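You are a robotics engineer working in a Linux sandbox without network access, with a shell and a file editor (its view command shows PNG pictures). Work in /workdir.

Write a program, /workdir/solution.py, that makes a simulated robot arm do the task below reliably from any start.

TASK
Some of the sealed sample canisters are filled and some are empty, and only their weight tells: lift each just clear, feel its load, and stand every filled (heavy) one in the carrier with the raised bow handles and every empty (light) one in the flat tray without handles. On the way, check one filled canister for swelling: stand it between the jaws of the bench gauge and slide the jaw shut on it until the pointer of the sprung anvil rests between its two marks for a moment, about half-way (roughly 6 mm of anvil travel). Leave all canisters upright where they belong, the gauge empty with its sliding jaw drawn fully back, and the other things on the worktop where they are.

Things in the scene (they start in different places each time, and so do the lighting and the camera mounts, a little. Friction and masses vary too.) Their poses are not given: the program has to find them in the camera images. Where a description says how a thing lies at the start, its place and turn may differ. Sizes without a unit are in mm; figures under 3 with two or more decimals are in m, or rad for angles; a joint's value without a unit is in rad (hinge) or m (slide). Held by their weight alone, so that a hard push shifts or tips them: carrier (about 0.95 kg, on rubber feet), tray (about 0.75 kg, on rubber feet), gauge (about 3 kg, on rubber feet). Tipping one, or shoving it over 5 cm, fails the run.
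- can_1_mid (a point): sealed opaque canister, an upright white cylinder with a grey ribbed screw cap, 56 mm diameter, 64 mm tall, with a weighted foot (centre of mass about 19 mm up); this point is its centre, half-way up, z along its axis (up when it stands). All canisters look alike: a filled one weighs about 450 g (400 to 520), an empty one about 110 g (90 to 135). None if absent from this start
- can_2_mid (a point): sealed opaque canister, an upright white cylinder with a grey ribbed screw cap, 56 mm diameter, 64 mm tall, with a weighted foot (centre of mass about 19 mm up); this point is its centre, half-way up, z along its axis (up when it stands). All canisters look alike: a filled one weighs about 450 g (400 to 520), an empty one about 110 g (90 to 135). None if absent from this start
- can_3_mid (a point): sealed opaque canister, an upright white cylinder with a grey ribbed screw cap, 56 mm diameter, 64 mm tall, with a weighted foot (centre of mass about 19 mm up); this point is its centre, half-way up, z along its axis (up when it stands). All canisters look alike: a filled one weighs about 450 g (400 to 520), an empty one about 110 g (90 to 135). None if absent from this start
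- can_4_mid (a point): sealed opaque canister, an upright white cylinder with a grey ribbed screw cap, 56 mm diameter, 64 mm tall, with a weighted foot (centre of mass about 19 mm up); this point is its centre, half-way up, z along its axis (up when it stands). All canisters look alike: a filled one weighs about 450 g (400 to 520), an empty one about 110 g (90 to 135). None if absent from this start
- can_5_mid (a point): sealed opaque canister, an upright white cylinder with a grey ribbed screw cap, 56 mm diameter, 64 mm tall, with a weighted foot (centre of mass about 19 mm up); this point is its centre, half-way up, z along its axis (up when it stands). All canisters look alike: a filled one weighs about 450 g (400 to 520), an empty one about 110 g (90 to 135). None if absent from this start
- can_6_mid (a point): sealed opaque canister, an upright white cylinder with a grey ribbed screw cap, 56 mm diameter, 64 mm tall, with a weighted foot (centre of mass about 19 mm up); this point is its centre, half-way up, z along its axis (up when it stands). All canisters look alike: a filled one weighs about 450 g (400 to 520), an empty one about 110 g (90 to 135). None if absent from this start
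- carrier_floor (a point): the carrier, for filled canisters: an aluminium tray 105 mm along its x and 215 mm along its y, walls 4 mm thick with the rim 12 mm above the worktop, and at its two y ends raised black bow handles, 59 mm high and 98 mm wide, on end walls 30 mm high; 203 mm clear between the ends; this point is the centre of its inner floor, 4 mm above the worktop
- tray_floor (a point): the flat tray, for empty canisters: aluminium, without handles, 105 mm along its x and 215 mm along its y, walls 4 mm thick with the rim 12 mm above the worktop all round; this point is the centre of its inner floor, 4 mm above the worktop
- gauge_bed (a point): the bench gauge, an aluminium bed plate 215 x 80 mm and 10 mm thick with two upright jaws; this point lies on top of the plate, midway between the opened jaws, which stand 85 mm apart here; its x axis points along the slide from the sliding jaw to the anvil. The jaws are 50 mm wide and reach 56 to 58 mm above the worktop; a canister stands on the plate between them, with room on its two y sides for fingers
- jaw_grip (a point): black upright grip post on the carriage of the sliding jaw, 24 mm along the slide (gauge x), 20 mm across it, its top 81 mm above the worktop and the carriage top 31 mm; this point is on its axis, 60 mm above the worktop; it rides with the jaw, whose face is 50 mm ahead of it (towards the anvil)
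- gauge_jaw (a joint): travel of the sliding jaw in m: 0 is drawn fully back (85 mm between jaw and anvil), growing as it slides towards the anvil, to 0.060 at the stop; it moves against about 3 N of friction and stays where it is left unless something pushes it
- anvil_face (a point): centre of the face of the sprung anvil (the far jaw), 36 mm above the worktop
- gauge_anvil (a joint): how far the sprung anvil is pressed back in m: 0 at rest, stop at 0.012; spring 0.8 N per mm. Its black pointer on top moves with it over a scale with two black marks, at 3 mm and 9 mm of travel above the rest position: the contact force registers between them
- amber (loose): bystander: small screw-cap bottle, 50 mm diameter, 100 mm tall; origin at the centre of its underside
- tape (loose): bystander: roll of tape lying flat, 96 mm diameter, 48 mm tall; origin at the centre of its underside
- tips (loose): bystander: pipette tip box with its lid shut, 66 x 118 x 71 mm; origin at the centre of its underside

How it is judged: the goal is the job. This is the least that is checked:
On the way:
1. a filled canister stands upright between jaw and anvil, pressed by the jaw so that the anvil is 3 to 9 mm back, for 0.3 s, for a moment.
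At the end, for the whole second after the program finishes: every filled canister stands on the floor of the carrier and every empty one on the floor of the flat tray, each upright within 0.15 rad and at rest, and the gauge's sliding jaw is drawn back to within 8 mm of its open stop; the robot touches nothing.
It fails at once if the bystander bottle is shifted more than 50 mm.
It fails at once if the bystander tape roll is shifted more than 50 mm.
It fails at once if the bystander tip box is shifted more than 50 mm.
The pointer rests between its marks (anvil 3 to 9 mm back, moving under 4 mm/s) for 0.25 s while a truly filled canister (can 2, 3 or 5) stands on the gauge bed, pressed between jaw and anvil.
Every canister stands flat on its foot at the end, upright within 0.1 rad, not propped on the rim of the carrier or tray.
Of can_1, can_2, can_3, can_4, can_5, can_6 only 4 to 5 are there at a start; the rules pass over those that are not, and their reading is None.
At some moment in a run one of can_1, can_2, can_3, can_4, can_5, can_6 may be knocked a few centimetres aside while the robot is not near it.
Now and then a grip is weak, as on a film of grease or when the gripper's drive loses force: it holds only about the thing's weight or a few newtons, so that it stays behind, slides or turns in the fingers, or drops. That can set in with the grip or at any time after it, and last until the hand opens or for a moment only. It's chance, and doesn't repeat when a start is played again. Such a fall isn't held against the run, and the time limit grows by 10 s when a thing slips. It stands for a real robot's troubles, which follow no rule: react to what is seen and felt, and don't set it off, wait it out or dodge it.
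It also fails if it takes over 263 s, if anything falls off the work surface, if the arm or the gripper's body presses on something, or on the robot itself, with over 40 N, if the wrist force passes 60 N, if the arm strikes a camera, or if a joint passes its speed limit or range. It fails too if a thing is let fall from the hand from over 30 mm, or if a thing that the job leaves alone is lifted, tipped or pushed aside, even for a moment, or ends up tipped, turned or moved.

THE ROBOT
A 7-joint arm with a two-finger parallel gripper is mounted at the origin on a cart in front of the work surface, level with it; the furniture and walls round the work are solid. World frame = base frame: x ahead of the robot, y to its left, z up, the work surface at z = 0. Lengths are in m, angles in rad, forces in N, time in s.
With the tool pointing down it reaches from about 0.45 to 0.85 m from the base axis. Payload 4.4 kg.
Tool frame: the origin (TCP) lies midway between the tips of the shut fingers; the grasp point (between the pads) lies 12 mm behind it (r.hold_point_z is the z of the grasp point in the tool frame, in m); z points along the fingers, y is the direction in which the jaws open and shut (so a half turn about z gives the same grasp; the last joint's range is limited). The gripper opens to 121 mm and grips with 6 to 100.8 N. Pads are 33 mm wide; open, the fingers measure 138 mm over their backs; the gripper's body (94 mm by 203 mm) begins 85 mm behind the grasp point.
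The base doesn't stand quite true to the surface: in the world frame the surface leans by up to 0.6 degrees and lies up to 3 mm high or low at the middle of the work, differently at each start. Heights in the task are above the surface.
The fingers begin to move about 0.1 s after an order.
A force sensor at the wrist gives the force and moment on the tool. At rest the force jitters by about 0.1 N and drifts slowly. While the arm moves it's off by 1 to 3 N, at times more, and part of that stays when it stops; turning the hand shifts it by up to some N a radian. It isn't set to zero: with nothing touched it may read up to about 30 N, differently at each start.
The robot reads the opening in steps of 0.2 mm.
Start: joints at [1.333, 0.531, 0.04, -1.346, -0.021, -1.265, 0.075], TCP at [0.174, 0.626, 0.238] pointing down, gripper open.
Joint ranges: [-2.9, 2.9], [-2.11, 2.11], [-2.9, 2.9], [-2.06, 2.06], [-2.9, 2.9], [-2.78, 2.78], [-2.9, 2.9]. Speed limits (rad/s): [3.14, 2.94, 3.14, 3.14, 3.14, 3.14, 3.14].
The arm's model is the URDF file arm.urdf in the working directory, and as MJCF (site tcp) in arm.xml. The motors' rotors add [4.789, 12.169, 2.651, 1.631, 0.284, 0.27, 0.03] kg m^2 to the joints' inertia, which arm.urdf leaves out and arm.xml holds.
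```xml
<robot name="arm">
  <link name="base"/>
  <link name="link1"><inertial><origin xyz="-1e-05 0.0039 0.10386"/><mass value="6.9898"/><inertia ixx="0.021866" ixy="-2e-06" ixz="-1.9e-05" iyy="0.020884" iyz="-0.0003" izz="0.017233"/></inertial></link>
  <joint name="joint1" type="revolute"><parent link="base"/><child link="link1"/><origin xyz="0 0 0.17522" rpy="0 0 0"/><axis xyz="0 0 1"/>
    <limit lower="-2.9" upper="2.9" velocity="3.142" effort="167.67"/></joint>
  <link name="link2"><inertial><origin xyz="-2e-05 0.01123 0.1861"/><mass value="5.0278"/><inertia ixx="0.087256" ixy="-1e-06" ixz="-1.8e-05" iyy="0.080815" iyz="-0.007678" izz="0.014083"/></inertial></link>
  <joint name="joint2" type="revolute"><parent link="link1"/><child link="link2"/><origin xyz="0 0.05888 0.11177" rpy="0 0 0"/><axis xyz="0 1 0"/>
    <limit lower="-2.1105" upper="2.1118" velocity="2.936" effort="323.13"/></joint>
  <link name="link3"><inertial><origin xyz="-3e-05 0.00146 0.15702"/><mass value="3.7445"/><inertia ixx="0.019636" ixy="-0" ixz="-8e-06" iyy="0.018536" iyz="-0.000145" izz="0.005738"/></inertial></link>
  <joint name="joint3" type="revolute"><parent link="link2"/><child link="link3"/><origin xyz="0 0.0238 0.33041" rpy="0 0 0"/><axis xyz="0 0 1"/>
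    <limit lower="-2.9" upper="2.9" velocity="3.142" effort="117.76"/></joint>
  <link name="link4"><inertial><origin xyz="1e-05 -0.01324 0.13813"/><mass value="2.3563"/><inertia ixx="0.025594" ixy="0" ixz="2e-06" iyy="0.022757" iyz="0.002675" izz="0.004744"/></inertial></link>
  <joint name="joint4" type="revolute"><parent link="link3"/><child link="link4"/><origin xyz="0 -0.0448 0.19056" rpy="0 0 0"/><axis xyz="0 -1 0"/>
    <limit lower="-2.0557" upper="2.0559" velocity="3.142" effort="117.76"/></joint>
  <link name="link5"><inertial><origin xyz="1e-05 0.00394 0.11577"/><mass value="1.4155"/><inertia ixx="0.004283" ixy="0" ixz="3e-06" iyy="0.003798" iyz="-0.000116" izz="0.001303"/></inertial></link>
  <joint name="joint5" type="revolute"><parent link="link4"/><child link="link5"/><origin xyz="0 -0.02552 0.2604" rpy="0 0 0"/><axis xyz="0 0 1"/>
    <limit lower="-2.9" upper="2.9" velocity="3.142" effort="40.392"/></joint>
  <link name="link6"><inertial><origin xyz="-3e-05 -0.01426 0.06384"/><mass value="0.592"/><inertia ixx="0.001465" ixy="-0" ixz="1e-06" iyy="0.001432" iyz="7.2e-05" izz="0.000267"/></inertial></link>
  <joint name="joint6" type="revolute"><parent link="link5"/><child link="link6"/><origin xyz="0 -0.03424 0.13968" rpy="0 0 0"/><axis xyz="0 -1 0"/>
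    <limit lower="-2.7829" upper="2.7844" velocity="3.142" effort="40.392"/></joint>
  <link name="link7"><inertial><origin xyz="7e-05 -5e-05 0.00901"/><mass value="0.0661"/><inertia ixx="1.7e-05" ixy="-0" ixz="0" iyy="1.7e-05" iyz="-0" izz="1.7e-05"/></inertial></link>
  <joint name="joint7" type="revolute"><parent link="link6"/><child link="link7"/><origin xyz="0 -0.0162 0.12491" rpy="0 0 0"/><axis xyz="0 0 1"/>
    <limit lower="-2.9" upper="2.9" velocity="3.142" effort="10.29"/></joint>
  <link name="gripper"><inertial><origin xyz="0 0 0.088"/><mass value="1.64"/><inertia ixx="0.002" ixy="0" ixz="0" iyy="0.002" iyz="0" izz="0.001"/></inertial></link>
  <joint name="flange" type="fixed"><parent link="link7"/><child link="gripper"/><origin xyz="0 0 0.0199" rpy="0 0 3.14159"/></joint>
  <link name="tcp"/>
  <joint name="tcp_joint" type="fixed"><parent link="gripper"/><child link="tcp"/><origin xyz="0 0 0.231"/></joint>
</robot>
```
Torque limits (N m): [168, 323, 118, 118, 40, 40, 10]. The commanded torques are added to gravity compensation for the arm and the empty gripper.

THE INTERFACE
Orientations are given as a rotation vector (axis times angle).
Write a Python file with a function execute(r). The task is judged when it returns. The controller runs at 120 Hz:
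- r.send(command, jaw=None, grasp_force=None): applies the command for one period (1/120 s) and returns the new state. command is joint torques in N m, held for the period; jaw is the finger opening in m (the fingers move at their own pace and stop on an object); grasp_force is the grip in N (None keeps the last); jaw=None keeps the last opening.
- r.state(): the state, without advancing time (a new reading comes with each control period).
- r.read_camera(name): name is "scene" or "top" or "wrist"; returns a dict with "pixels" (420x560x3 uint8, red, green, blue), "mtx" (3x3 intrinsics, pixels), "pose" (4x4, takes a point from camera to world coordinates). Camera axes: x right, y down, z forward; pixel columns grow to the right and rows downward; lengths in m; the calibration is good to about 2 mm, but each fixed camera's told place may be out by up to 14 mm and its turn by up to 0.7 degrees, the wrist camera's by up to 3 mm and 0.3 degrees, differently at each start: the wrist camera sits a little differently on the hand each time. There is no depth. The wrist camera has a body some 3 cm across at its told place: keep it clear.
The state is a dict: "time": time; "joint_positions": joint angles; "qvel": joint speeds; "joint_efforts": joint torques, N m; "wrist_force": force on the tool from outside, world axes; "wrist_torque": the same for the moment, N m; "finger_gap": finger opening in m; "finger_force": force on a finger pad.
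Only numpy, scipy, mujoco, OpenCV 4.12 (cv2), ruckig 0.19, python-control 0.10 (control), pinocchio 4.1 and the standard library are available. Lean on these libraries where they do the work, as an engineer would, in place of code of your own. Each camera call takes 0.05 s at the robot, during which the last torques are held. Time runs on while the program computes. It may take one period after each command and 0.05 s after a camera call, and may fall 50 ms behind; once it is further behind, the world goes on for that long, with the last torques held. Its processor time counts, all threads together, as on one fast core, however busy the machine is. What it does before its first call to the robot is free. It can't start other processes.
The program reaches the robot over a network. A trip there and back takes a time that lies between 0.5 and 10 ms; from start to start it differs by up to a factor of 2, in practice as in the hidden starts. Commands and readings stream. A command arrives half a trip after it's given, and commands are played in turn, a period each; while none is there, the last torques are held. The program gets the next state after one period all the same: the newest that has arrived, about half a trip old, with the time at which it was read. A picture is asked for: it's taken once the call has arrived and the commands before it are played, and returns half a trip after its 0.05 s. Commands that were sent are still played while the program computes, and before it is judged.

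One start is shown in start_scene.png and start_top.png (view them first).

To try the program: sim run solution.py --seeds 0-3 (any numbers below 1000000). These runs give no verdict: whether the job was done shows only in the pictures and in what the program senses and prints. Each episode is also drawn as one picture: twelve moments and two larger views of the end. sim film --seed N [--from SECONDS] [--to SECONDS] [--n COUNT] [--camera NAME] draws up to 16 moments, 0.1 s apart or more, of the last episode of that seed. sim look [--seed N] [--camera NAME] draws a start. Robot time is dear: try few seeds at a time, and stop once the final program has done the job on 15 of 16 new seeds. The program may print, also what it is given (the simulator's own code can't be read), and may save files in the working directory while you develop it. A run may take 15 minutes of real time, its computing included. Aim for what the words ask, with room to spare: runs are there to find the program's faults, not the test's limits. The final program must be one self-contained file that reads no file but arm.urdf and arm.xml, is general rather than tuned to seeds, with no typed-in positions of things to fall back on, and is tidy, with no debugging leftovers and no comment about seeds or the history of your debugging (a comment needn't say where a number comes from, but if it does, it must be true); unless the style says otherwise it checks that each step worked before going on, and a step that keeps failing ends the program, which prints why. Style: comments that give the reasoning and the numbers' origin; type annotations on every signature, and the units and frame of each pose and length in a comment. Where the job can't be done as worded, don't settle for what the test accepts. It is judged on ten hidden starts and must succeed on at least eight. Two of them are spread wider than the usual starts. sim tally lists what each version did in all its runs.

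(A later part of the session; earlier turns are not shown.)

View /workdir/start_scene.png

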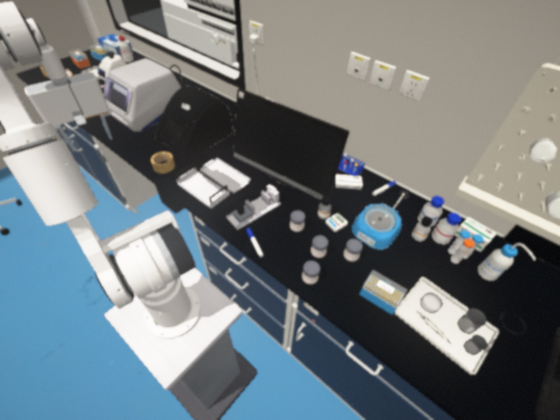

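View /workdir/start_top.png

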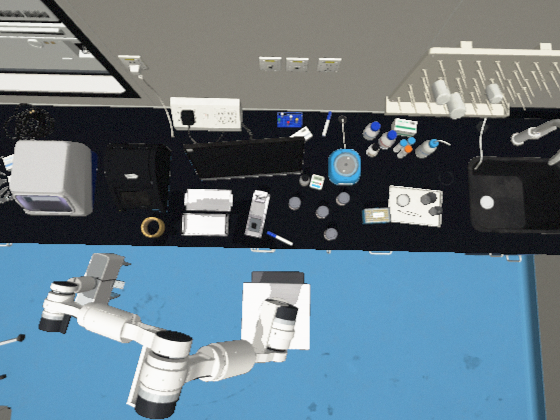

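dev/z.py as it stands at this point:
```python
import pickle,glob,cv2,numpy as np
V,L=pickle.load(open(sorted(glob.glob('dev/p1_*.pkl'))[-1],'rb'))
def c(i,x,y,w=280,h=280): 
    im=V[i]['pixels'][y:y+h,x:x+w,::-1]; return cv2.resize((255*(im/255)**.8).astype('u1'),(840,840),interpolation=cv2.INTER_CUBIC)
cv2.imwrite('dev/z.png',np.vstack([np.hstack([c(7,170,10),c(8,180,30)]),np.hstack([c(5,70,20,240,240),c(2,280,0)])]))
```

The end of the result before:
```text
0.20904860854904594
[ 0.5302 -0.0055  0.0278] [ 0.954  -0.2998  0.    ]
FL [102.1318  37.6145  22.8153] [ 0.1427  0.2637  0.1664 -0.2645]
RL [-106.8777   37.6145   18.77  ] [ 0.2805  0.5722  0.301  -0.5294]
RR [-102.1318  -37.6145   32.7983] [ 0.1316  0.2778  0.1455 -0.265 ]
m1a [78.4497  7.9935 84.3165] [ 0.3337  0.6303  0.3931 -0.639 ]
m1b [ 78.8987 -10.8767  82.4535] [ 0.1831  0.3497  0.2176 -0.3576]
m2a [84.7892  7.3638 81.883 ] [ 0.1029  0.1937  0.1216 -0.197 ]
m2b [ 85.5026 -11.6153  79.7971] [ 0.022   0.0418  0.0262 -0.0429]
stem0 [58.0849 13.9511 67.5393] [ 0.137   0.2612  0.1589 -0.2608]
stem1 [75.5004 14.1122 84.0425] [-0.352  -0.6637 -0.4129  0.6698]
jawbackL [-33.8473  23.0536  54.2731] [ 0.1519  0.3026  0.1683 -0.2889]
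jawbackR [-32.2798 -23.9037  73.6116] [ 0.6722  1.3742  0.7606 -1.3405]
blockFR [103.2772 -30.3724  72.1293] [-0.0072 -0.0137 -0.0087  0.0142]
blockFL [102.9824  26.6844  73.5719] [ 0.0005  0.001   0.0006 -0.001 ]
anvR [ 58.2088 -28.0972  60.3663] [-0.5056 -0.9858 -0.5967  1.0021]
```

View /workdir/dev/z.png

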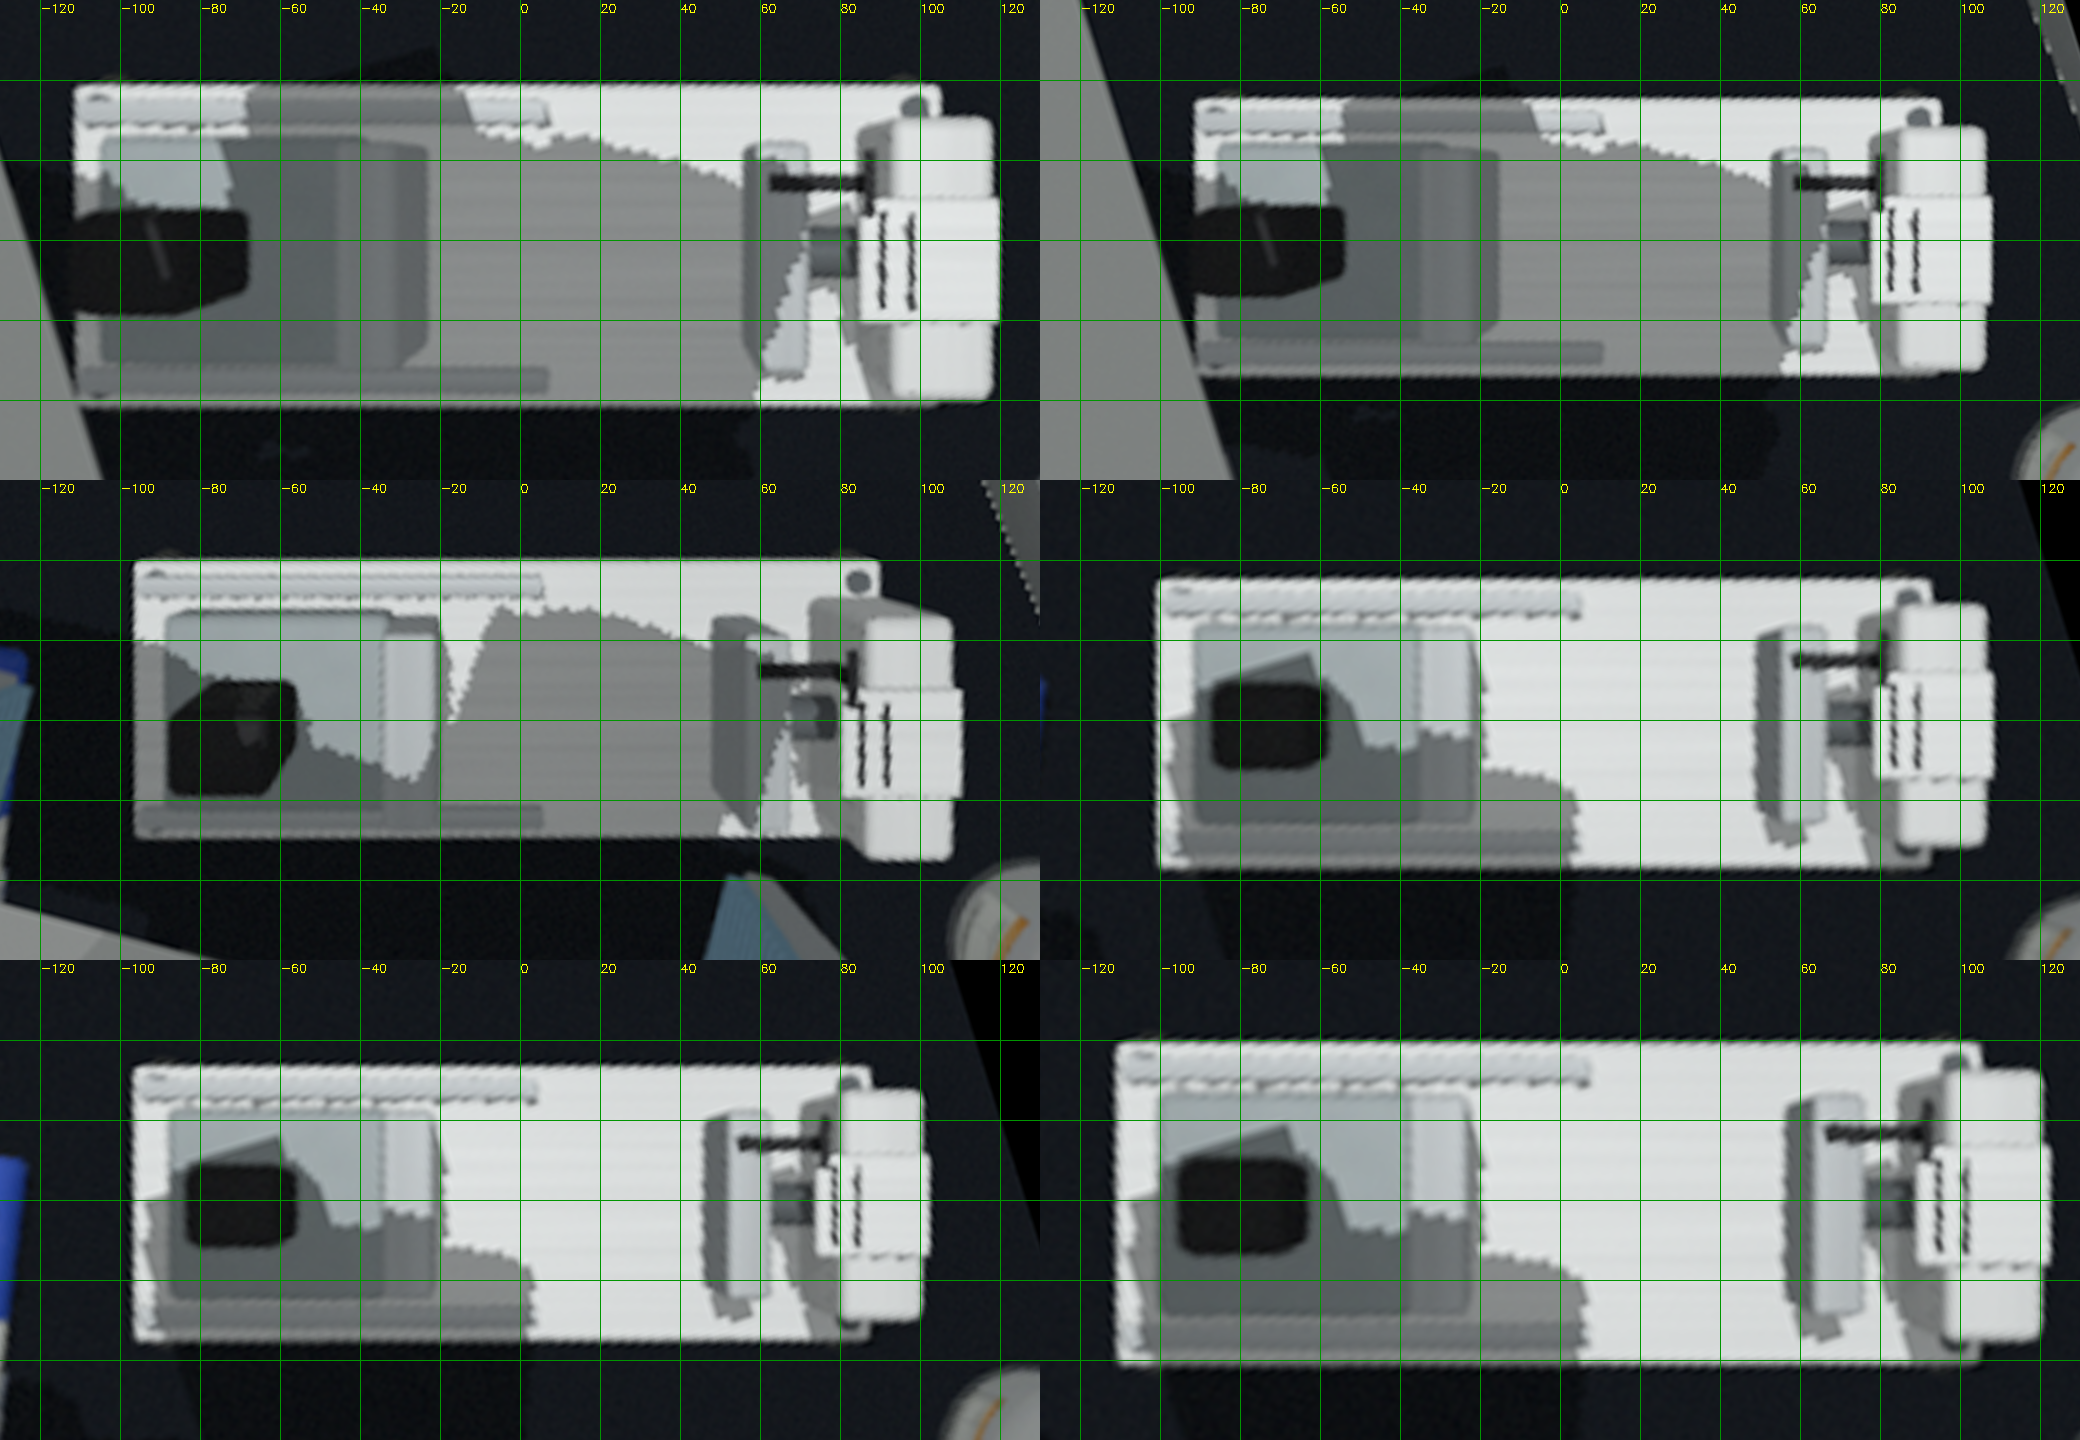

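```bash
cd /workdir; cat > dev/a_head.py <<'E'
"""Sort sealed canisters by weight and check one filled canister in the bench gauge.

The wrist camera surveys the worktop, and the straight edges of the carrier, the tray and the gauge
calibrate the camera's mount and the lean of the surface. Each canister is then looked at, gripped,
weighed, carried, set down by touch and looked at again. Whatever is not where it should be, after a
knock or a slip, goes through the same cycle once more.

Units are m, rad, N and s throughout. Frames:
  base     the robot's own (the task's world frame).
  bench    the base frame tilted and raised so that z = 0 is the worktop. Every position is in this
           frame unless its comment names another.
  fixture  on the worktop under the centre of a tray or of the gauge's plate, x along its length.
  tool     origin at the TCP, z along the fingers, y along the jaws' travel, camera on the +x side.
A hand pose is the array [x, y, z, yaw, pitch]: the TCP in the bench frame, the heading of the tool's
x axis, and a turn about the jaws' axis that swings the fingertips towards that heading (0 is down).
"""

from __future__ import annotations

from dataclasses import dataclass
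from typing import Any, Callable, Optional, Sequence

import cv2
import mujoco
import numpy as np
import ruckig
from scipy.interpolate import CubicSpline
from scipy.optimize import least_squares
from scipy.spatial.transform import Rotation

Array = np.ndarray


class StepFailed(Exception):
    """A step did not have the effect it should have had."""


E
cat > dev/b_arm.py <<'E'
# ------------------------------------------------------------------------------------------------
# Arm
# ------------------------------------------------------------------------------------------------

DT = 1 / 120  # s, control period
# Joint friction read off this arm's torque-against-speed curves, taken a little low.
COULOMB = np.array([2.1, 3.1, 1.6, 1.3, 0.40, 0.48, 0.11])  # N m
VISCOUS = np.array([2.8, 3.2, 1.6, 0.9, 0.30, 0.32, 0.19])  # N m s/rad
# Loop frequencies in rad/s, low enough to stay damped with a period and a 10 ms trip of delay.
BANDWIDTH = np.array([18.0, 18.0, 18.0, 18.0, 20.0, 20.0, 24.0])
JOINT_SPEED = np.array([1.0, 1.0, 1.0, 1.0, 1.2, 1.2, 1.7])  # rad/s, at most 55 % of the limits
# rad, preferred joint 3. Swinging the elbow out this way shortens the least reach at worktop level
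# from 0.49 m to about 0.41 m (from the arm's model), which the nearer tray needs.
ELBOW = -0.8
BUMP = 22.0  # N, a change of wrist force that motion and turning don't explain, well below 40 N


def hand_pose(xy: Sequence[float], z: float, yaw: float, pitch: float = 0.0) -> Array:
    """A hand pose from a place xy and a height z (m, bench frame) and two angles (rad)."""
    return np.array([xy[0], xy[1], z, yaw, pitch])


def heading(yaw: float) -> Array:
    """The horizontal unit vector at angle yaw (rad) from the bench's x axis."""
    return np.array([np.cos(yaw), np.sin(yaw)])


def tool_rotation(yaw: float, pitch: float) -> Array:
    """The tool's axes, as columns, in the bench frame."""
    c, s, cp, sp = np.cos(yaw), np.sin(yaw), np.cos(pitch), np.sin(pitch)
    return np.array([[c * cp, s, c * sp], [s * cp, -c, s * sp], [sp, 0.0, -cp]])


class Arm:
    """Torque control of the arm along hand paths, and the gripper and force sensor."""

    def __init__(self, robot: Any) -> None:
        self.robot = robot
        self.model = mujoco.MjModel.from_xml_path("arm.xml")
        self.data = mujoco.MjData(self.model)
        self.state: dict[str, Any] = robot.state()
        self.bench = np.eye(4)  # takes bench coordinates to base coordinates
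        self.q = np.array(self.state["joint_positions"])  # rad, reference
        self.qd = np.zeros(7)  # rad/s, reference
        self.integral = np.zeros(7)  # N m
        self.load = 0.0  # N, weight in the hand
        self.jaw = float(self.state["finger_gap"])  # m, ordered opening
        self.squeeze = 40.0  # N, ordered grip: eight times the heaviest canister's weight
        self.force = np.array(self.state["wrist_force"])  # N, base axes, smoothed over some 25 ms
        position, rotation, _ = self.kinematics(self.q)
        self.pose = hand_pose(position, position[2], np.arctan2(rotation[1, 0], rotation[0, 0]))

    @property
    def gap(self) -> float:
        """The measured finger opening in m."""
        return float(self.state["finger_gap"])

    def kinematics(self, q: Array) -> tuple[Array, Array, Array]:
        """TCP position (m), rotation and 6 x 7 Jacobian in the base frame at joint angles q."""
        self.data.qpos[:] = q
        mujoco.mj_kinematics(self.model, self.data)
        mujoco.mj_comPos(self.model, self.data)
        jacobian = np.zeros((6, 7))
        mujoco.mj_jacSite(self.model, self.data, jacobian[:3], jacobian[3:], 0)
        return self.data.site_xpos[0].copy(), self.data.site_xmat[0].reshape(3, 3).copy(), jacobian

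    def solve(self, pose: Array, guess: Optional[Array] = None) -> Optional[Array]:
        """Joint angles for a hand pose, or None if there are none inside the joint ranges.

        The spare freedom minimises a fixed cost (elbow near ELBOW, joints away from their limits),
        so that a pose always gets the same posture.
        """
        position = self.bench[:3, :3] @ pose[:3] + self.bench[:3, 3]
        rotation = self.bench[:3, :3] @ tool_rotation(pose[3], pose[4])
        limit = np.abs(self.model.jnt_range).min(axis=1)
        bearing = np.arctan2(pose[1], pose[0])
        usual = [bearing + 0.6, 0.7, ELBOW, -1.8, 0.7, -0.9, bearing - pose[3] - 0.6]
        q = np.array(usual if guess is None else guess)
        for _ in range(40):
            now, turned, jacobian = self.kinematics(q)
            error = np.r_[position - now, cv2.Rodrigues(rotation @ turned.T)[0].ravel()]
            u, singular, vt = np.linalg.svd(jacobian)
            step = vt[:6].T @ (u.T @ error / singular)
            barrier = np.exp(np.minimum(np.abs(q + step) - limit, 0.0) / 0.06)
            slope, curve = np.sign(q) * barrier / 0.06, barrier / 0.06**2
            slope[2] += 2 * (q[2] + step[2] - ELBOW)
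            curve[2] += 2
            step -= 0.6 * vt[6] * (slope @ vt[6]) / (curve @ vt[6] ** 2 + 0.05)
            size = np.abs(step).max()
            q += step * min(1.0, 0.3 / max(size, 1e-9))
            if size < 2e-4:
                return q if np.all(np.abs(q) < limit - 0.02) else None
        return None

    def _send(self, torque: Array) -> None:
        """Play one period of torque (N m), plus what carries the load in the hand."""
        upwards = self.kinematics(self.state["joint_positions"])[2][2]
        self.state = self.robot.send(torque + self.load * upwards, jaw=self.jaw, grasp_force=self.squeeze)
        self.force += 0.3 * (self.state["wrist_force"] - self.force)

    def _track(self, q: Array, qd: Array, qdd: Array) -> None:
        """One period of computed-torque PID. The reading is a period old, so it is compared with
        the previous reference."""
        model, data = self.model, self.data
        data.qpos[:], data.qvel[:] = self.state["joint_positions"], 0.0
        mujoco.mj_forward(model, data)
        gravity = data.qfrc_bias.copy()
        data.qvel[:] = qd
        mujoco.mj_forward(model, data)
        inertia = np.zeros((7, 7))
        mujoco.mj_fullM(model, data, inertia)
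        spring = inertia @ (BANDWIDTH**2 * (self.q - self.state["joint_positions"]))
        damper = inertia @ (1.5 * BANDWIDTH * (self.qd - self.state["qvel"]))
        self.integral = np.clip(self.integral + 3.5 * DT * spring, -8 * COULOMB, 8 * COULOMB)
        friction = COULOMB * np.tanh(qd / 0.01) + VISCOUS * qd
        self.q, self.qd = q, qd
        self._send(inertia @ qdd + data.qfrc_bias - gravity + friction + spring + damper + self.integral)

    def hold(self, seconds: float) -> Array:
        """Stand still, and return the mean wrist force (N, base axes) over the later half."""
        forces = []
        for _ in range(max(2, round(seconds / DT))):
            self._track(self.q, np.zeros(7), np.zeros(7))
            forces.append(self.state["wrist_force"])
        return np.mean(forces[len(forces) // 2:], axis=0)

    def rest(self) -> None:
        """Leave a torque inside the joints' friction band, so that the arm stands while it is held
        through a camera call or a computation."""
        self._send(self.integral - np.clip(self.integral, -0.6 * COULOMB, 0.6 * COULOMB))

    def fingers(self, opening: float) -> float:
        """Order an opening (m), wait until the fingers stand, and return the measured opening."""
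        self.jaw = opening
        self.hold(0.2)  # they only begin to move after 0.1 s
        for _ in range(30):
            before = self.gap
            self.hold(0.07)
            if abs(self.gap - before) < 0.0003:
                break
        return self.gap

    def _plan(self, poses: Sequence[Array], speed: float) -> tuple[CubicSpline, CubicSpline]:
        """Hand poses and joint angles along a smooth path through poses, both as functions of the
        time (s) that the path takes at full speed."""
        nodes = np.vstack([self.pose, *poses])
        # A radian counts as 0.25 m, which spaces the knots 25 mm or 0.1 rad apart.
        chords = np.linalg.norm(np.diff(nodes, axis=0) * [1, 1, 1, 0.25, 0.25], axis=1) + 1e-6
        along = np.r_[0.0, np.cumsum(chords)]
        knots = CubicSpline(along, nodes, bc_type="natural")(
            np.linspace(0.0, along[-1], 3 + int(along[-1] / 0.025)))
        joints = [self.q]
        for knot in knots:
            joints.append(self.solve(knot, joints[-1]))
            if joints[-1] is None:
                raise StepFailed(f"the hand pose {np.round(knot, 3)} is out of reach")
        # The arm may start in another posture than the preferred one: blend the difference out.
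        path = np.array(joints[1:]) + np.outer(np.linspace(1, 0, len(knots)), self.q - joints[1])
        step = max(np.linalg.norm(np.diff(knots[:, :3], axis=0), axis=1).max() / speed,
                   (np.abs(np.diff(path, axis=0)) / JOINT_SPEED).max(), 1e-3)
        times = step * np.arange(len(knots))
        return CubicSpline(times, knots), CubicSpline(times, path)

    def move(self, *poses: Array, speed: float = 0.35, until: Optional[Callable[[], bool]] = None) -> bool:
        """Move through hand poses at up to speed (m/s). Brake and return True once until() holds.
        An unexpected bump backs the hand off along its path and fails the step."""
        self.rest()
        hand, joints = self._plan(poses, speed)
        start_force = self.force.copy()

        def bumped() -> bool:
            return bool(np.linalg.norm(self.force - start_force) > BUMP)

        ramp = 0.1 + 0.7 * speed  # s to full speed: about 1 m/s^2 in travel, less when creeping
        reached, cause = self._follow(joints, 0.0, joints.x[-1], ramp, [bumped] + ([until] if until else []))
        if cause is bumped:
            reached, _ = self._follow(joints, reached, max(0.0, reached - 0.015 / speed), ramp, [])
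        self.pose = hand(reached)
        if cause is bumped:
            raise StepFailed(f"the hand bumped into something near {np.round(self.pose[:3], 3)}")
        return cause is not None

    def _follow(self, joints: CubicSpline, start: float, end: float, ramp: float,
                guards: Sequence[Callable[[], bool]]) -> tuple[float, Optional[Callable[[], bool]]]:
        """Run the path parameter from start to end with limited jerk. Returns where it stopped and
        the guard that stopped it, if one did."""
        generator, goal, now = ruckig.Ruckig(1, DT), ruckig.InputParameter(1), ruckig.OutputParameter(1)
        goal.current_position, goal.target_position = [start], [end]
        goal.max_velocity, goal.max_acceleration, goal.max_jerk = [1.0], [1 / ramp], [10 / ramp]
        cause, result = None, ruckig.Result.Working
        while result == ruckig.Result.Working:
            result = generator.update(goal, now)
            s, sd, sdd = now.new_position[0], now.new_velocity[0], now.new_acceleration[0]
            self._track(joints(s), joints(s, 1) * sd, joints(s, 2) * sd**2 + joints(s, 1) * sdd)
            now.pass_to_input(goal)
            if cause is None:
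                cause = next((guard for guard in guards if guard()), None)
                if cause is not None:
                    goal.control_interface = ruckig.ControlInterface.Velocity
                    goal.max_acceleration, goal.max_jerk = [3 / ramp], [100 / ramp]
        return now.new_position[0], cause

    def to_height(self, z: float, speed: float = 0.2, until: Optional[Callable[[], bool]] = None) -> bool:
        """Move the TCP straight up or down to z (m, bench frame), as move does."""
        return self.move(hand_pose(self.pose, z, *self.pose[3:]), speed=speed, until=until)

    def pushed(self, direction: Sequence[float], newtons: float) -> Callable[[], bool]:
        """A guard that holds once the wrist force has grown by newtons along direction (base axes)."""
        start = self.force.copy()
        return lambda: bool((self.force - start) @ direction > newtons)

    def picture(self) -> dict[str, Array]:
        """A wrist picture, taken once the arm has settled."""
        self.hold(0.2)
        self.rest()
        return self.robot.read_camera("wrist")


E
cat dev/a_head.py dev/b_arm.py > dev/t.py; cat >> dev/t.py <<'E'
if __name__=='__main__':
    import time
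    np.set_printoptions(precision=3,suppress=True,linewidth=150)
    class R:
        def state(s): return dict(joint_positions=np.array([1.333, 0.531, 0.04, -1.346, -0.021, -1.265, 0.075]),finger_gap=.12,wrist_force=np.zeros(3),qvel=np.zeros(7))
        def send(s,t,**k):
            d=s.state(); 
            if hasattr(s,'a'): d['joint_positions']=s.a.q;d['qvel']=s.a.qd; s.L.append(np.r_[s.a.q,s.a.qd,t])
            return d
    r=R();a=Arm(r);r.a=a;r.L=[]
    for p in [(.39,.15,.028,1.57,0),(.38,.12,.028,1.57,0),(.37,.1,.028,1.57,0),(.45,0,.055,1.57,0),(.45,0,.055,2.1,0),(.43,0,.055,2.2,0),(.55,0,.055,2.2,0),(.5,-.5,.025,1.5,0),(.5,-.5,.025,-1.7,0),(.36,-.25,.025,1.57,0),(.45,0,.32,0,0),(.35,0,.135,0,0),(.5,-.3,.04,1.0,1.0),(.5,-.3,.04,1.0,-1.0),(.5,-.3,.04,-2,1.0),(.5,-.3,.04,-2,-1.0),(.6,-.3,.04,0,-1.0)]:
        t=time.time();print(p,a.solve(np.array(p)),round(time.time()-t,4))
    for p in [(.45,.3,.32,0,0),(.45,.05,.32,0,0),(.45,-.4,.135,-1,0),(.39,.15,.135,1.57,0),(.39,.15,.028,1.57,0)]:
        r.L=[];t=time.time();a._plan([np.array(p)],.35);tp=time.time()-t;t=time.time();a.move(np.array(p));L=np.array(r.L)
        P=np.array([a.kinematics(q)[0] for q in L[:,:7]])
        print(len(L)/120,tp,(time.time()-t)/len(L),np.abs(L[:,7:14]).max(0),np.abs(L[:,14:]).max(0),P[::len(P)//4].ravel())
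E
python dev/t.py
```

```text
(0.39, 0.15, 0.028, 1.57, 0) [ 1.064  0.923 -1.027 -1.968  1.044 -0.91  -2.103] 0.0018
(0.38, 0.12, 0.028, 1.57, 0) [ 1.04   0.986 -1.123 -2.005  1.135 -0.977 -2.263] 0.0009
(0.37, 0.1, 0.028, 1.57, 0) [ 1.021  1.046 -1.203 -2.035  1.206 -1.045 -2.385] 0.0008
(0.45, 0, 0.055, 1.57, 0) [ 0.641  0.797 -0.892 -1.895  0.82  -0.865 -2.251] 0.0009
(0.45, 0, 0.055, 2.1, 0) [ 0.591  0.722 -0.774 -1.916  0.702 -0.797 -2.676] 0.0008
(0.43, 0, 0.055, 2.2, 0) [ 0.58   0.668 -0.724 -1.975  0.65  -0.745 -2.736] 0.001
(0.55, 0, 0.055, 2.2, 0) [ 0.479  0.804 -0.686 -1.672  0.624 -0.896 -2.66 ] 0.001
(0.5, -0.5, 0.025, 1.5, 0) [-0.423  1.062 -0.705 -1.208  0.686 -1.105 -2.669] 0.0009
(0.5, -0.5, 0.025, -1.7, 0) [-0.398  1.106 -0.8   -1.192  0.781 -1.146  0.482] 0.0009
(0.36, -0.25, 0.025, 1.57, 0) [-0.075  0.712 -0.665 -1.978  0.687 -0.689 -2.746] 0.001
(0.45, 0, 0.32, 0, 0) [ 0.692  0.335 -0.801 -1.593  0.246 -1.319 -0.142] 0.001
(0.35, 0, 0.135, 0, 0) [ 0.905  0.772 -1.284 -2.023  0.876 -1.058 -0.807] 0.0006
(0.5, -0.3, 0.04, 1.0, 1.0) [-0.67   1.215 -0.703 -1.362  1.339 -1.801 -2.73 ] 0.0013
(0.5, -0.3, 0.04, 1.0, -1.0) [ 0.388  1.327 -0.8   -1.435 -0.091 -1.067 -1.035] 0.0013
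(0.5, -0.3, 0.04, -2, 1.0) [ 0.454  1.301 -0.801 -1.568 -0.157 -0.898  2.102] 0.0014
(0.5, -0.3, 0.04, -2, -1.0) [-0.632  1.298 -0.8   -1.229  1.352 -1.927  0.386] 0.0014
(0.6, -0.3, 0.04, 0, -1.0) None 0.004
1.7 0.02314019203186035 0.00019342408460729262 [0.325 0.164 0.677 0.274 0.405 0.231 0.286] [ 5.873 10.706  9.556  3.686  0.686  0.627  0.185] [0.175 0.626 0.239 0.216 0.57  0.24  0.311 0.455 0.262 0.407 0.345 0.299]
1.175 0.008560895919799805 0.00018340476015780836 [0.571 0.334 0.001 0.411 0.22  0.16  0.594] [11.637 19.896  1.762  4.646  1.032  0.515  0.237] [0.45  0.3   0.32  0.45  0.27  0.32  0.45  0.174 0.32  0.45  0.078 0.32  0.45  0.05  0.32 ]
1.85 0.014020681381225586 0.00017293723853858742 [0.821 0.484 0.005 0.397 0.344 0.295 0.207] [18.169 17.852  1.81   3.811  0.596  0.861  0.154] [ 0.45   0.05   0.32   0.45  -0.026  0.289  0.45  -0.175  0.228  0.45  -0.323  0.167  0.45  -0.4    0.135]
2.125 0.021179914474487305 0.0002117138282925475 [1.    0.347 0.317 0.621 0.193 0.314 1.124] [16.724 18.765  4.816  5.357  0.769  0.603  0.394] [ 0.45  -0.4    0.135  0.439 -0.3    0.135  0.42  -0.127  0.135  0.401  0.047  0.135  0.39   0.15   0.135]
0.85 0.005472421646118164 0.00016355280782662186 [0.09  0.79  0.268 0.135 1.102 0.105 1.022] [ 4.848 41.704  3.674  2.917  1.777  0.677  0.376] [0.39  0.15  0.135 0.39  0.15  0.125 0.39  0.15  0.082 0.39  0.15  0.039 0.39  0.15  0.028]
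```

```bash
cd /workdir; cat > dev/c_vis.py <<'E'
# ------------------------------------------------------------------------------------------------
# Seeing
# ------------------------------------------------------------------------------------------------

CAN_RADIUS, CAN_HEIGHT = 0.028, 0.064  # m
CAP_RING = 0.0185  # m, radius of the fine dark ring on a cap, measured in wrist pictures
TRAY_SIZE = (0.215, 0.105, 0.012)  # m, length, width and rim height of carrier and tray
PLATE_SIZE = (0.215, 0.080, 0.010)  # m, the same for the gauge's plate
TRAY_FLOOR = 0.004  # m above the worktop
# The map of the worktop within the arm's reach: lowest x and y, and the cell size, in m.
MAP_ORIGIN, MAP_CELL, MAP_SHAPE = np.array([0.28, -0.72]), 0.002, (230, 660)


def grid(origin: Sequence[float], cell: float, shape: Sequence[int], z: float) -> Array:
    """Points (m) of a level grid at height z; rows run along x and columns along y."""
    x, y = np.meshgrid(*(origin[i] + cell * np.arange(shape[i]) for i in range(2)), indexing="ij")
    return np.dstack([x, y, np.full_like(x, z)])


def rigid(shift: Sequence[float], turn: Sequence[float]) -> Array:
    """A 4 x 4 transform from a shift (m) and a rotation vector (rad)."""
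    transform = np.eye(4)
    transform[:3, :3], transform[:3, 3] = Rotation.from_rotvec(turn).as_matrix(), shift
    return transform


@dataclass
class Calibration:
    """What is not told exactly: the wrist camera's mount, and the height and lean of the worktop."""

    mount: Array  # 4 x 4, true camera frame to told camera frame
    bench: Array  # 4 x 4, bench frame to base frame


@dataclass
class Fixture:
    """The pose of a tray or of the gauge."""

    centre: Array  # m, bench xy
    yaw: float  # rad, heading of its length; the gauge's points from the jaw to the anvil
    size: tuple[float, float, float]  # m

    def to_bench(self, points: Array) -> Array:
        """Points (m, xy or xyz) from the fixture frame to the bench frame."""
        points = np.array(points, dtype=float)
        points[..., :2] = (self.centre + points[..., :1] * heading(self.yaw)
                           + points[..., 1:2] * heading(self.yaw + np.pi / 2))
        return points

    def to_local(self, xy: Array) -> Array:
        """Places (m) from the bench frame to the fixture frame."""
        return (xy - self.centre) @ np.c_[heading(self.yaw), heading(self.yaw + np.pi / 2)]

    def covers(self, xy: Array, margin: float = 0.0) -> Array:
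        """Whether places (m, bench) lie over the fixture grown by margin (m)."""
        return np.all(np.abs(self.to_local(xy)) < np.array(self.size[:2]) / 2 + margin, axis=-1)


class View:
    """One wrist picture, addressed by points in the bench frame."""

    def __init__(self, picture: dict[str, Array], gap: float, calibration: Calibration) -> None:
        """gap is the finger opening (m) at the time of the picture."""
        self.picture, self.calibration = picture, calibration
        self.colour = picture["pixels"].astype(np.float32)
        self.grey = self.colour.mean(axis=2)
        # The hand hides part of the picture. Its outline, in pixels, is read off wrist pictures: the
        # body below row 258, and a wedge for each finger, from its tip at row 210 to its root.
        self.clear = np.zeros(self.grey.shape, np.float32)
        self.clear[2:258, 2:-2] = 1.0
        for side in (-1, 1):
            tip, root = 1600 * gap / 2, 2900 * gap / 2  # pixels from the middle
            outline = [(tip - 12, 205), (tip + 26, 205), (root + 42, 260), (tip - 12, 260)]
            cv2.fillPoly(self.clear, [np.int32([(279 + side * u, v) for u, v in outline])], 0.0)

    def pose(self, calibration: Optional[Calibration] = None) -> Array:
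        """4 x 4, camera frame to bench frame."""
        calibration = calibration or self.calibration
        return np.linalg.inv(calibration.bench) @ self.picture["pose"] @ calibration.mount

    def project(self, points: Array, calibration: Optional[Calibration] = None) -> Array:
        """Pixels (column, row) of points (m, bench)."""
        pose = self.pose(calibration)
        rays = (points - pose[:3, 3]) @ (pose[:3, :3] @ self.picture["mtx"].T)
        return rays[..., :2] / rays[..., 2:]

    def sample(self, image: Array, points: Array) -> Array:
        """Values of one of this view's images at a 2-D array of points (m, bench); 0 outside it."""
        return read(image, self.project(points))

    def bright(self) -> Array:
        """1 where the picture shows something other than the black worktop. The worktop fills over
        a third of any view, and even a part in shadow is more than twice as bright."""
        value = cv2.blur(self.colour.max(axis=2), (3, 3))
        return (value > 1.6 * np.percentile(value[:258:4, ::4], 35) + 14).astype(np.float32)


def read(image: Array, pixels: Array) -> Array:
    """Interpolated values of image at a 2-D array of pixels (column, row); 0 outside it."""
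    return cv2.remap(image, pixels.astype(np.float32), None, cv2.INTER_LINEAR)


def peak(profiles: Array) -> Array:
    """The fractional index of the maximum of each row, from a parabola through three samples."""
    best = profiles[:, 1:-1].argmax(axis=1) + 1
    a, b, c = (profiles[np.arange(len(profiles)), best + k] for k in (-1, 0, 1))
    return best + np.clip(0.5 * (a - c) / np.minimum(a - 2 * b + c, -1e-6), -1, 1)


def brightness_map(views: Sequence[View], z: float) -> Array:
    """For each map cell at height z (m), the share of the views seeing it that show it bright."""
    points = grid(MAP_ORIGIN, MAP_CELL, MAP_SHAPE, z)
    bright, seen = np.zeros(MAP_SHAPE, np.float32), np.zeros(MAP_SHAPE, np.float32)
    for view in views:
        pixels = view.project(points)
        clear = read(view.clear, pixels)
        bright += clear * read(view.bright(), pixels)
        seen += clear
    return bright / np.maximum(seen, 1e-3)


def find_plates(views: Sequence[View]) -> list[Fixture]:
    """Rough poses of the two trays and the gauge: bright rectangles of the right size with dark
    worktop around them. The gauge's yaw may be out by a half turn."""
    cell = 2 * MAP_CELL
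    bright = cv2.blur(brightness_map(views, 0.01), (3, 3))[::2, ::2] ** 2
    around = grid((-35 * cell, -35 * cell), cell, (71, 71), 0.0)[..., :2]
    places = grid(MAP_ORIGIN, cell, bright.shape, 0.0)[..., :2]
    yaws = np.radians(np.arange(-45, 135, 3))
    found: list[Fixture] = []
    for size, count in ((TRAY_SIZE, 2), (PLATE_SIZE, 1)):
        scores = []
        for yaw in yaws:
            shape = Fixture(np.zeros(2), yaw, size)
            inside = shape.covers(around)
            inner, outer = inside & ~shape.covers(around, -0.012), shape.covers(around, 0.012) & ~inside
            kernel = 0.5 * inside / inside.sum() + 0.5 * inner / inner.sum() - outer / outer.sum()
            scores.append(cv2.filter2D(bright, -1, kernel, borderType=cv2.BORDER_CONSTANT))
        scores = np.array(scores)
        for _ in range(count):
            for other in found:
                scores[:, other.covers(places, 0.03)] = 0.0
            turn, row, column = np.unravel_index(scores.argmax(), scores.shape)
            if scores[turn, row, column] < 0.45:  # a perfect match scores 1
                raise StepFailed("the two trays and the gauge are not all to be seen")
            found.append(Fixture(places[row, column], float(yaws[turn]), size))
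    return found


def outline_points(view: View, fixture: Fixture) -> tuple[Array, Array]:
    """Points (m, fixture frame) on the edges that show against the worktop, and their outward
    normals. Left out are the gauge's anvil end and the middle of a tray's ends (handles or tabs)."""
    length, width, height = fixture.size
    points, normals = [], []
    for side in (-1, 1):
        for x in np.linspace(-0.095, 0.07 if fixture.size == PLATE_SIZE else 0.095, 16):
            points.append((x, side * width / 2, height))
            normals.append((0, side, 0))
        if fixture.size == PLATE_SIZE:
            across = np.linspace(-0.034, 0.034, 14) if side < 0 else []
        else:
            across = [-0.048, -0.044, -0.040, 0.040, 0.044, 0.048]
        for y in across:
            points.append((side * length / 2, y, height))
            normals.append((side, 0, 0))
    points, normals = np.array(points), np.array(normals, dtype=float)
    # Where the camera faces a wall from outside, the wall's lower edge is the outline.
    camera = fixture.to_local(view.pose()[:2, 3])
    points[np.sum((camera - points[:, :2]) * normals[:, :2], axis=1) > 0, 2] = 0.002
    return points, normals


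def measure_outline(view: View, fixture: Fixture, reach: float) -> tuple[Array, Array, Array]:
    """Search reach pixels to each side of the expected outline for the step from dark to bright.
    Returns the outline points (m, fixture frame), the pixels found and the normals in the picture."""
    points, normals = outline_points(view, fixture)
    pixels = view.project(fixture.to_bench(points))
    tangents = view.project(fixture.to_bench(points + 0.001 * np.cross(normals, [0, 0, 1]))) - pixels
    outwards = view.project(fixture.to_bench(points + 0.001 * normals)) - pixels
    across = tangents[:, ::-1] * [1, -1] / np.linalg.norm(tangents, axis=1, keepdims=True)
    across *= np.sign(np.sum(across * outwards, axis=1, keepdims=True))
    offsets = np.arange(-reach - 1, reach + 1.1, 0.5)
    lines = pixels[:, None] + offsets[:, None] * across[:, None]
    profiles = read(view.grey, lines)
    # A ratio finds the step from the worktop rather than a shadow's border; a difference centres it.
    ratio = (profiles[:, :-4] + 10) / (profiles[:, 4:] + 10)
    near = np.abs(np.arange(ratio.shape[1]) - ratio.argmax(axis=1)[:, None]) <= 3
    found = offsets[2] + 0.5 * peak((profiles[:, :-4] - profiles[:, 4:]) * near)
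    good = (ratio.max(axis=1) > 1.7) & (read(view.clear, lines).min(axis=1) > 0.99)
    return points[good], (pixels + found[:, None] * across)[good], across[good]
E
cat > dev/t2.py <<'E'
import pickle,glob,time
exec(open('dev/a_head.py').read()+open('dev/b_arm.py').read()+open('dev/c_vis.py').read())
V,L=pickle.load(open(sorted(glob.glob('dev/p1_*.pkl'))[0],'rb'))
cal=Calibration(np.eye(4),np.eye(4))
vs=[View(v,.121,cal) for v in V[2:11]]
t=time.time();F=find_plates(vs[:3]);print(F,time.time()-t)
out=[]
for v in vs:
    im=cv2.resize(v.picture['pixels'][:280,:,::-1]*(0.6+0.4*v.clear[:280,:,None]),None,fx=1.5,fy=1.5).astype('u1').copy()
    for f in F:
        for p in measure_outline(v,f,6)[1]: cv2.circle(im,tuple(np.int32(p*1.5+.5)),1,(0,0,255),-1)
    out.append(im)
out.append(cv2.resize(np.dstack([brightness_map(vs[:3],.01)[::-1,::-1]*255]*3).astype('u1'),(840,420)))
cv2.imwrite('dev/z.png',np.vstack([np.hstack(out[k:k+2]) for k in range(0,10,2)]))
E
python dev/t2.py
cat dev/a_head.py dev/b_arm.py dev/c_vis.py > dev/p2.py; cat >> dev/p2.py <<'E'

import pickle,time
def execute(r):
    a=Arm(r); V=[]; L=[]; cal=Calibration(np.eye(4),np.eye(4))
    s0=r.send
    class W:
        def send(s,t,**k):
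            x=r.send(t,**k); L.append(np.r_[x['time'],a.q,a.qd,x['joint_positions'],x['qvel'],t,x['joint_efforts'],x['wrist_force']]); return x
        def read_camera(s,n): return r.read_camera(n)
    a.robot=W()
    a.jaw=0
    def look():
        p=a.picture(); V.append((p,a.gap)); return View(p,a.gap,cal)
    vs=[]
    for y in (.28,.05,-.18,-.41):
        a.move(hand_pose((.455,y),.32,0)); vs.append(look())
    try:
        F=find_plates(vs); print(F)
        a.move(hand_pose((.43,-.3),.17,0)); look()
        g=F[2]
        a.move(hand_pose(g.centre-.055*heading(g.yaw),.19,g.yaw)); look()
        a.move(hand_pose(g.centre-.06*heading(g.yaw+1.57),.15,g.yaw+1.57)); look()
        c=(F[0].centre+F[1].centre)/2
        a.move(hand_pose(c-.05*heading(1.57),.2,1.57)); look()
    finally: pickle.dump((V,np.array(L)),open('dev/p2_%d.pkl'%time.time_ns(),'wb'))
E
```

View /workdir/dev/z.png

```text
[Fixture(centre=array([0.504, 0.224]), yaw=1.5707963267948966, size=(0.215, 0.105, 0.012)), Fixture(centre=array([0.38, 0.24]), yaw=1.5707963267948966, size=(0.215, 0.105, 0.012)), Fixture(centre=array([ 0.528, -0.004]), yaw=-0.3141592653589793, size=(0.215, 0.08, 0.01))] 0.44058752059936523
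```

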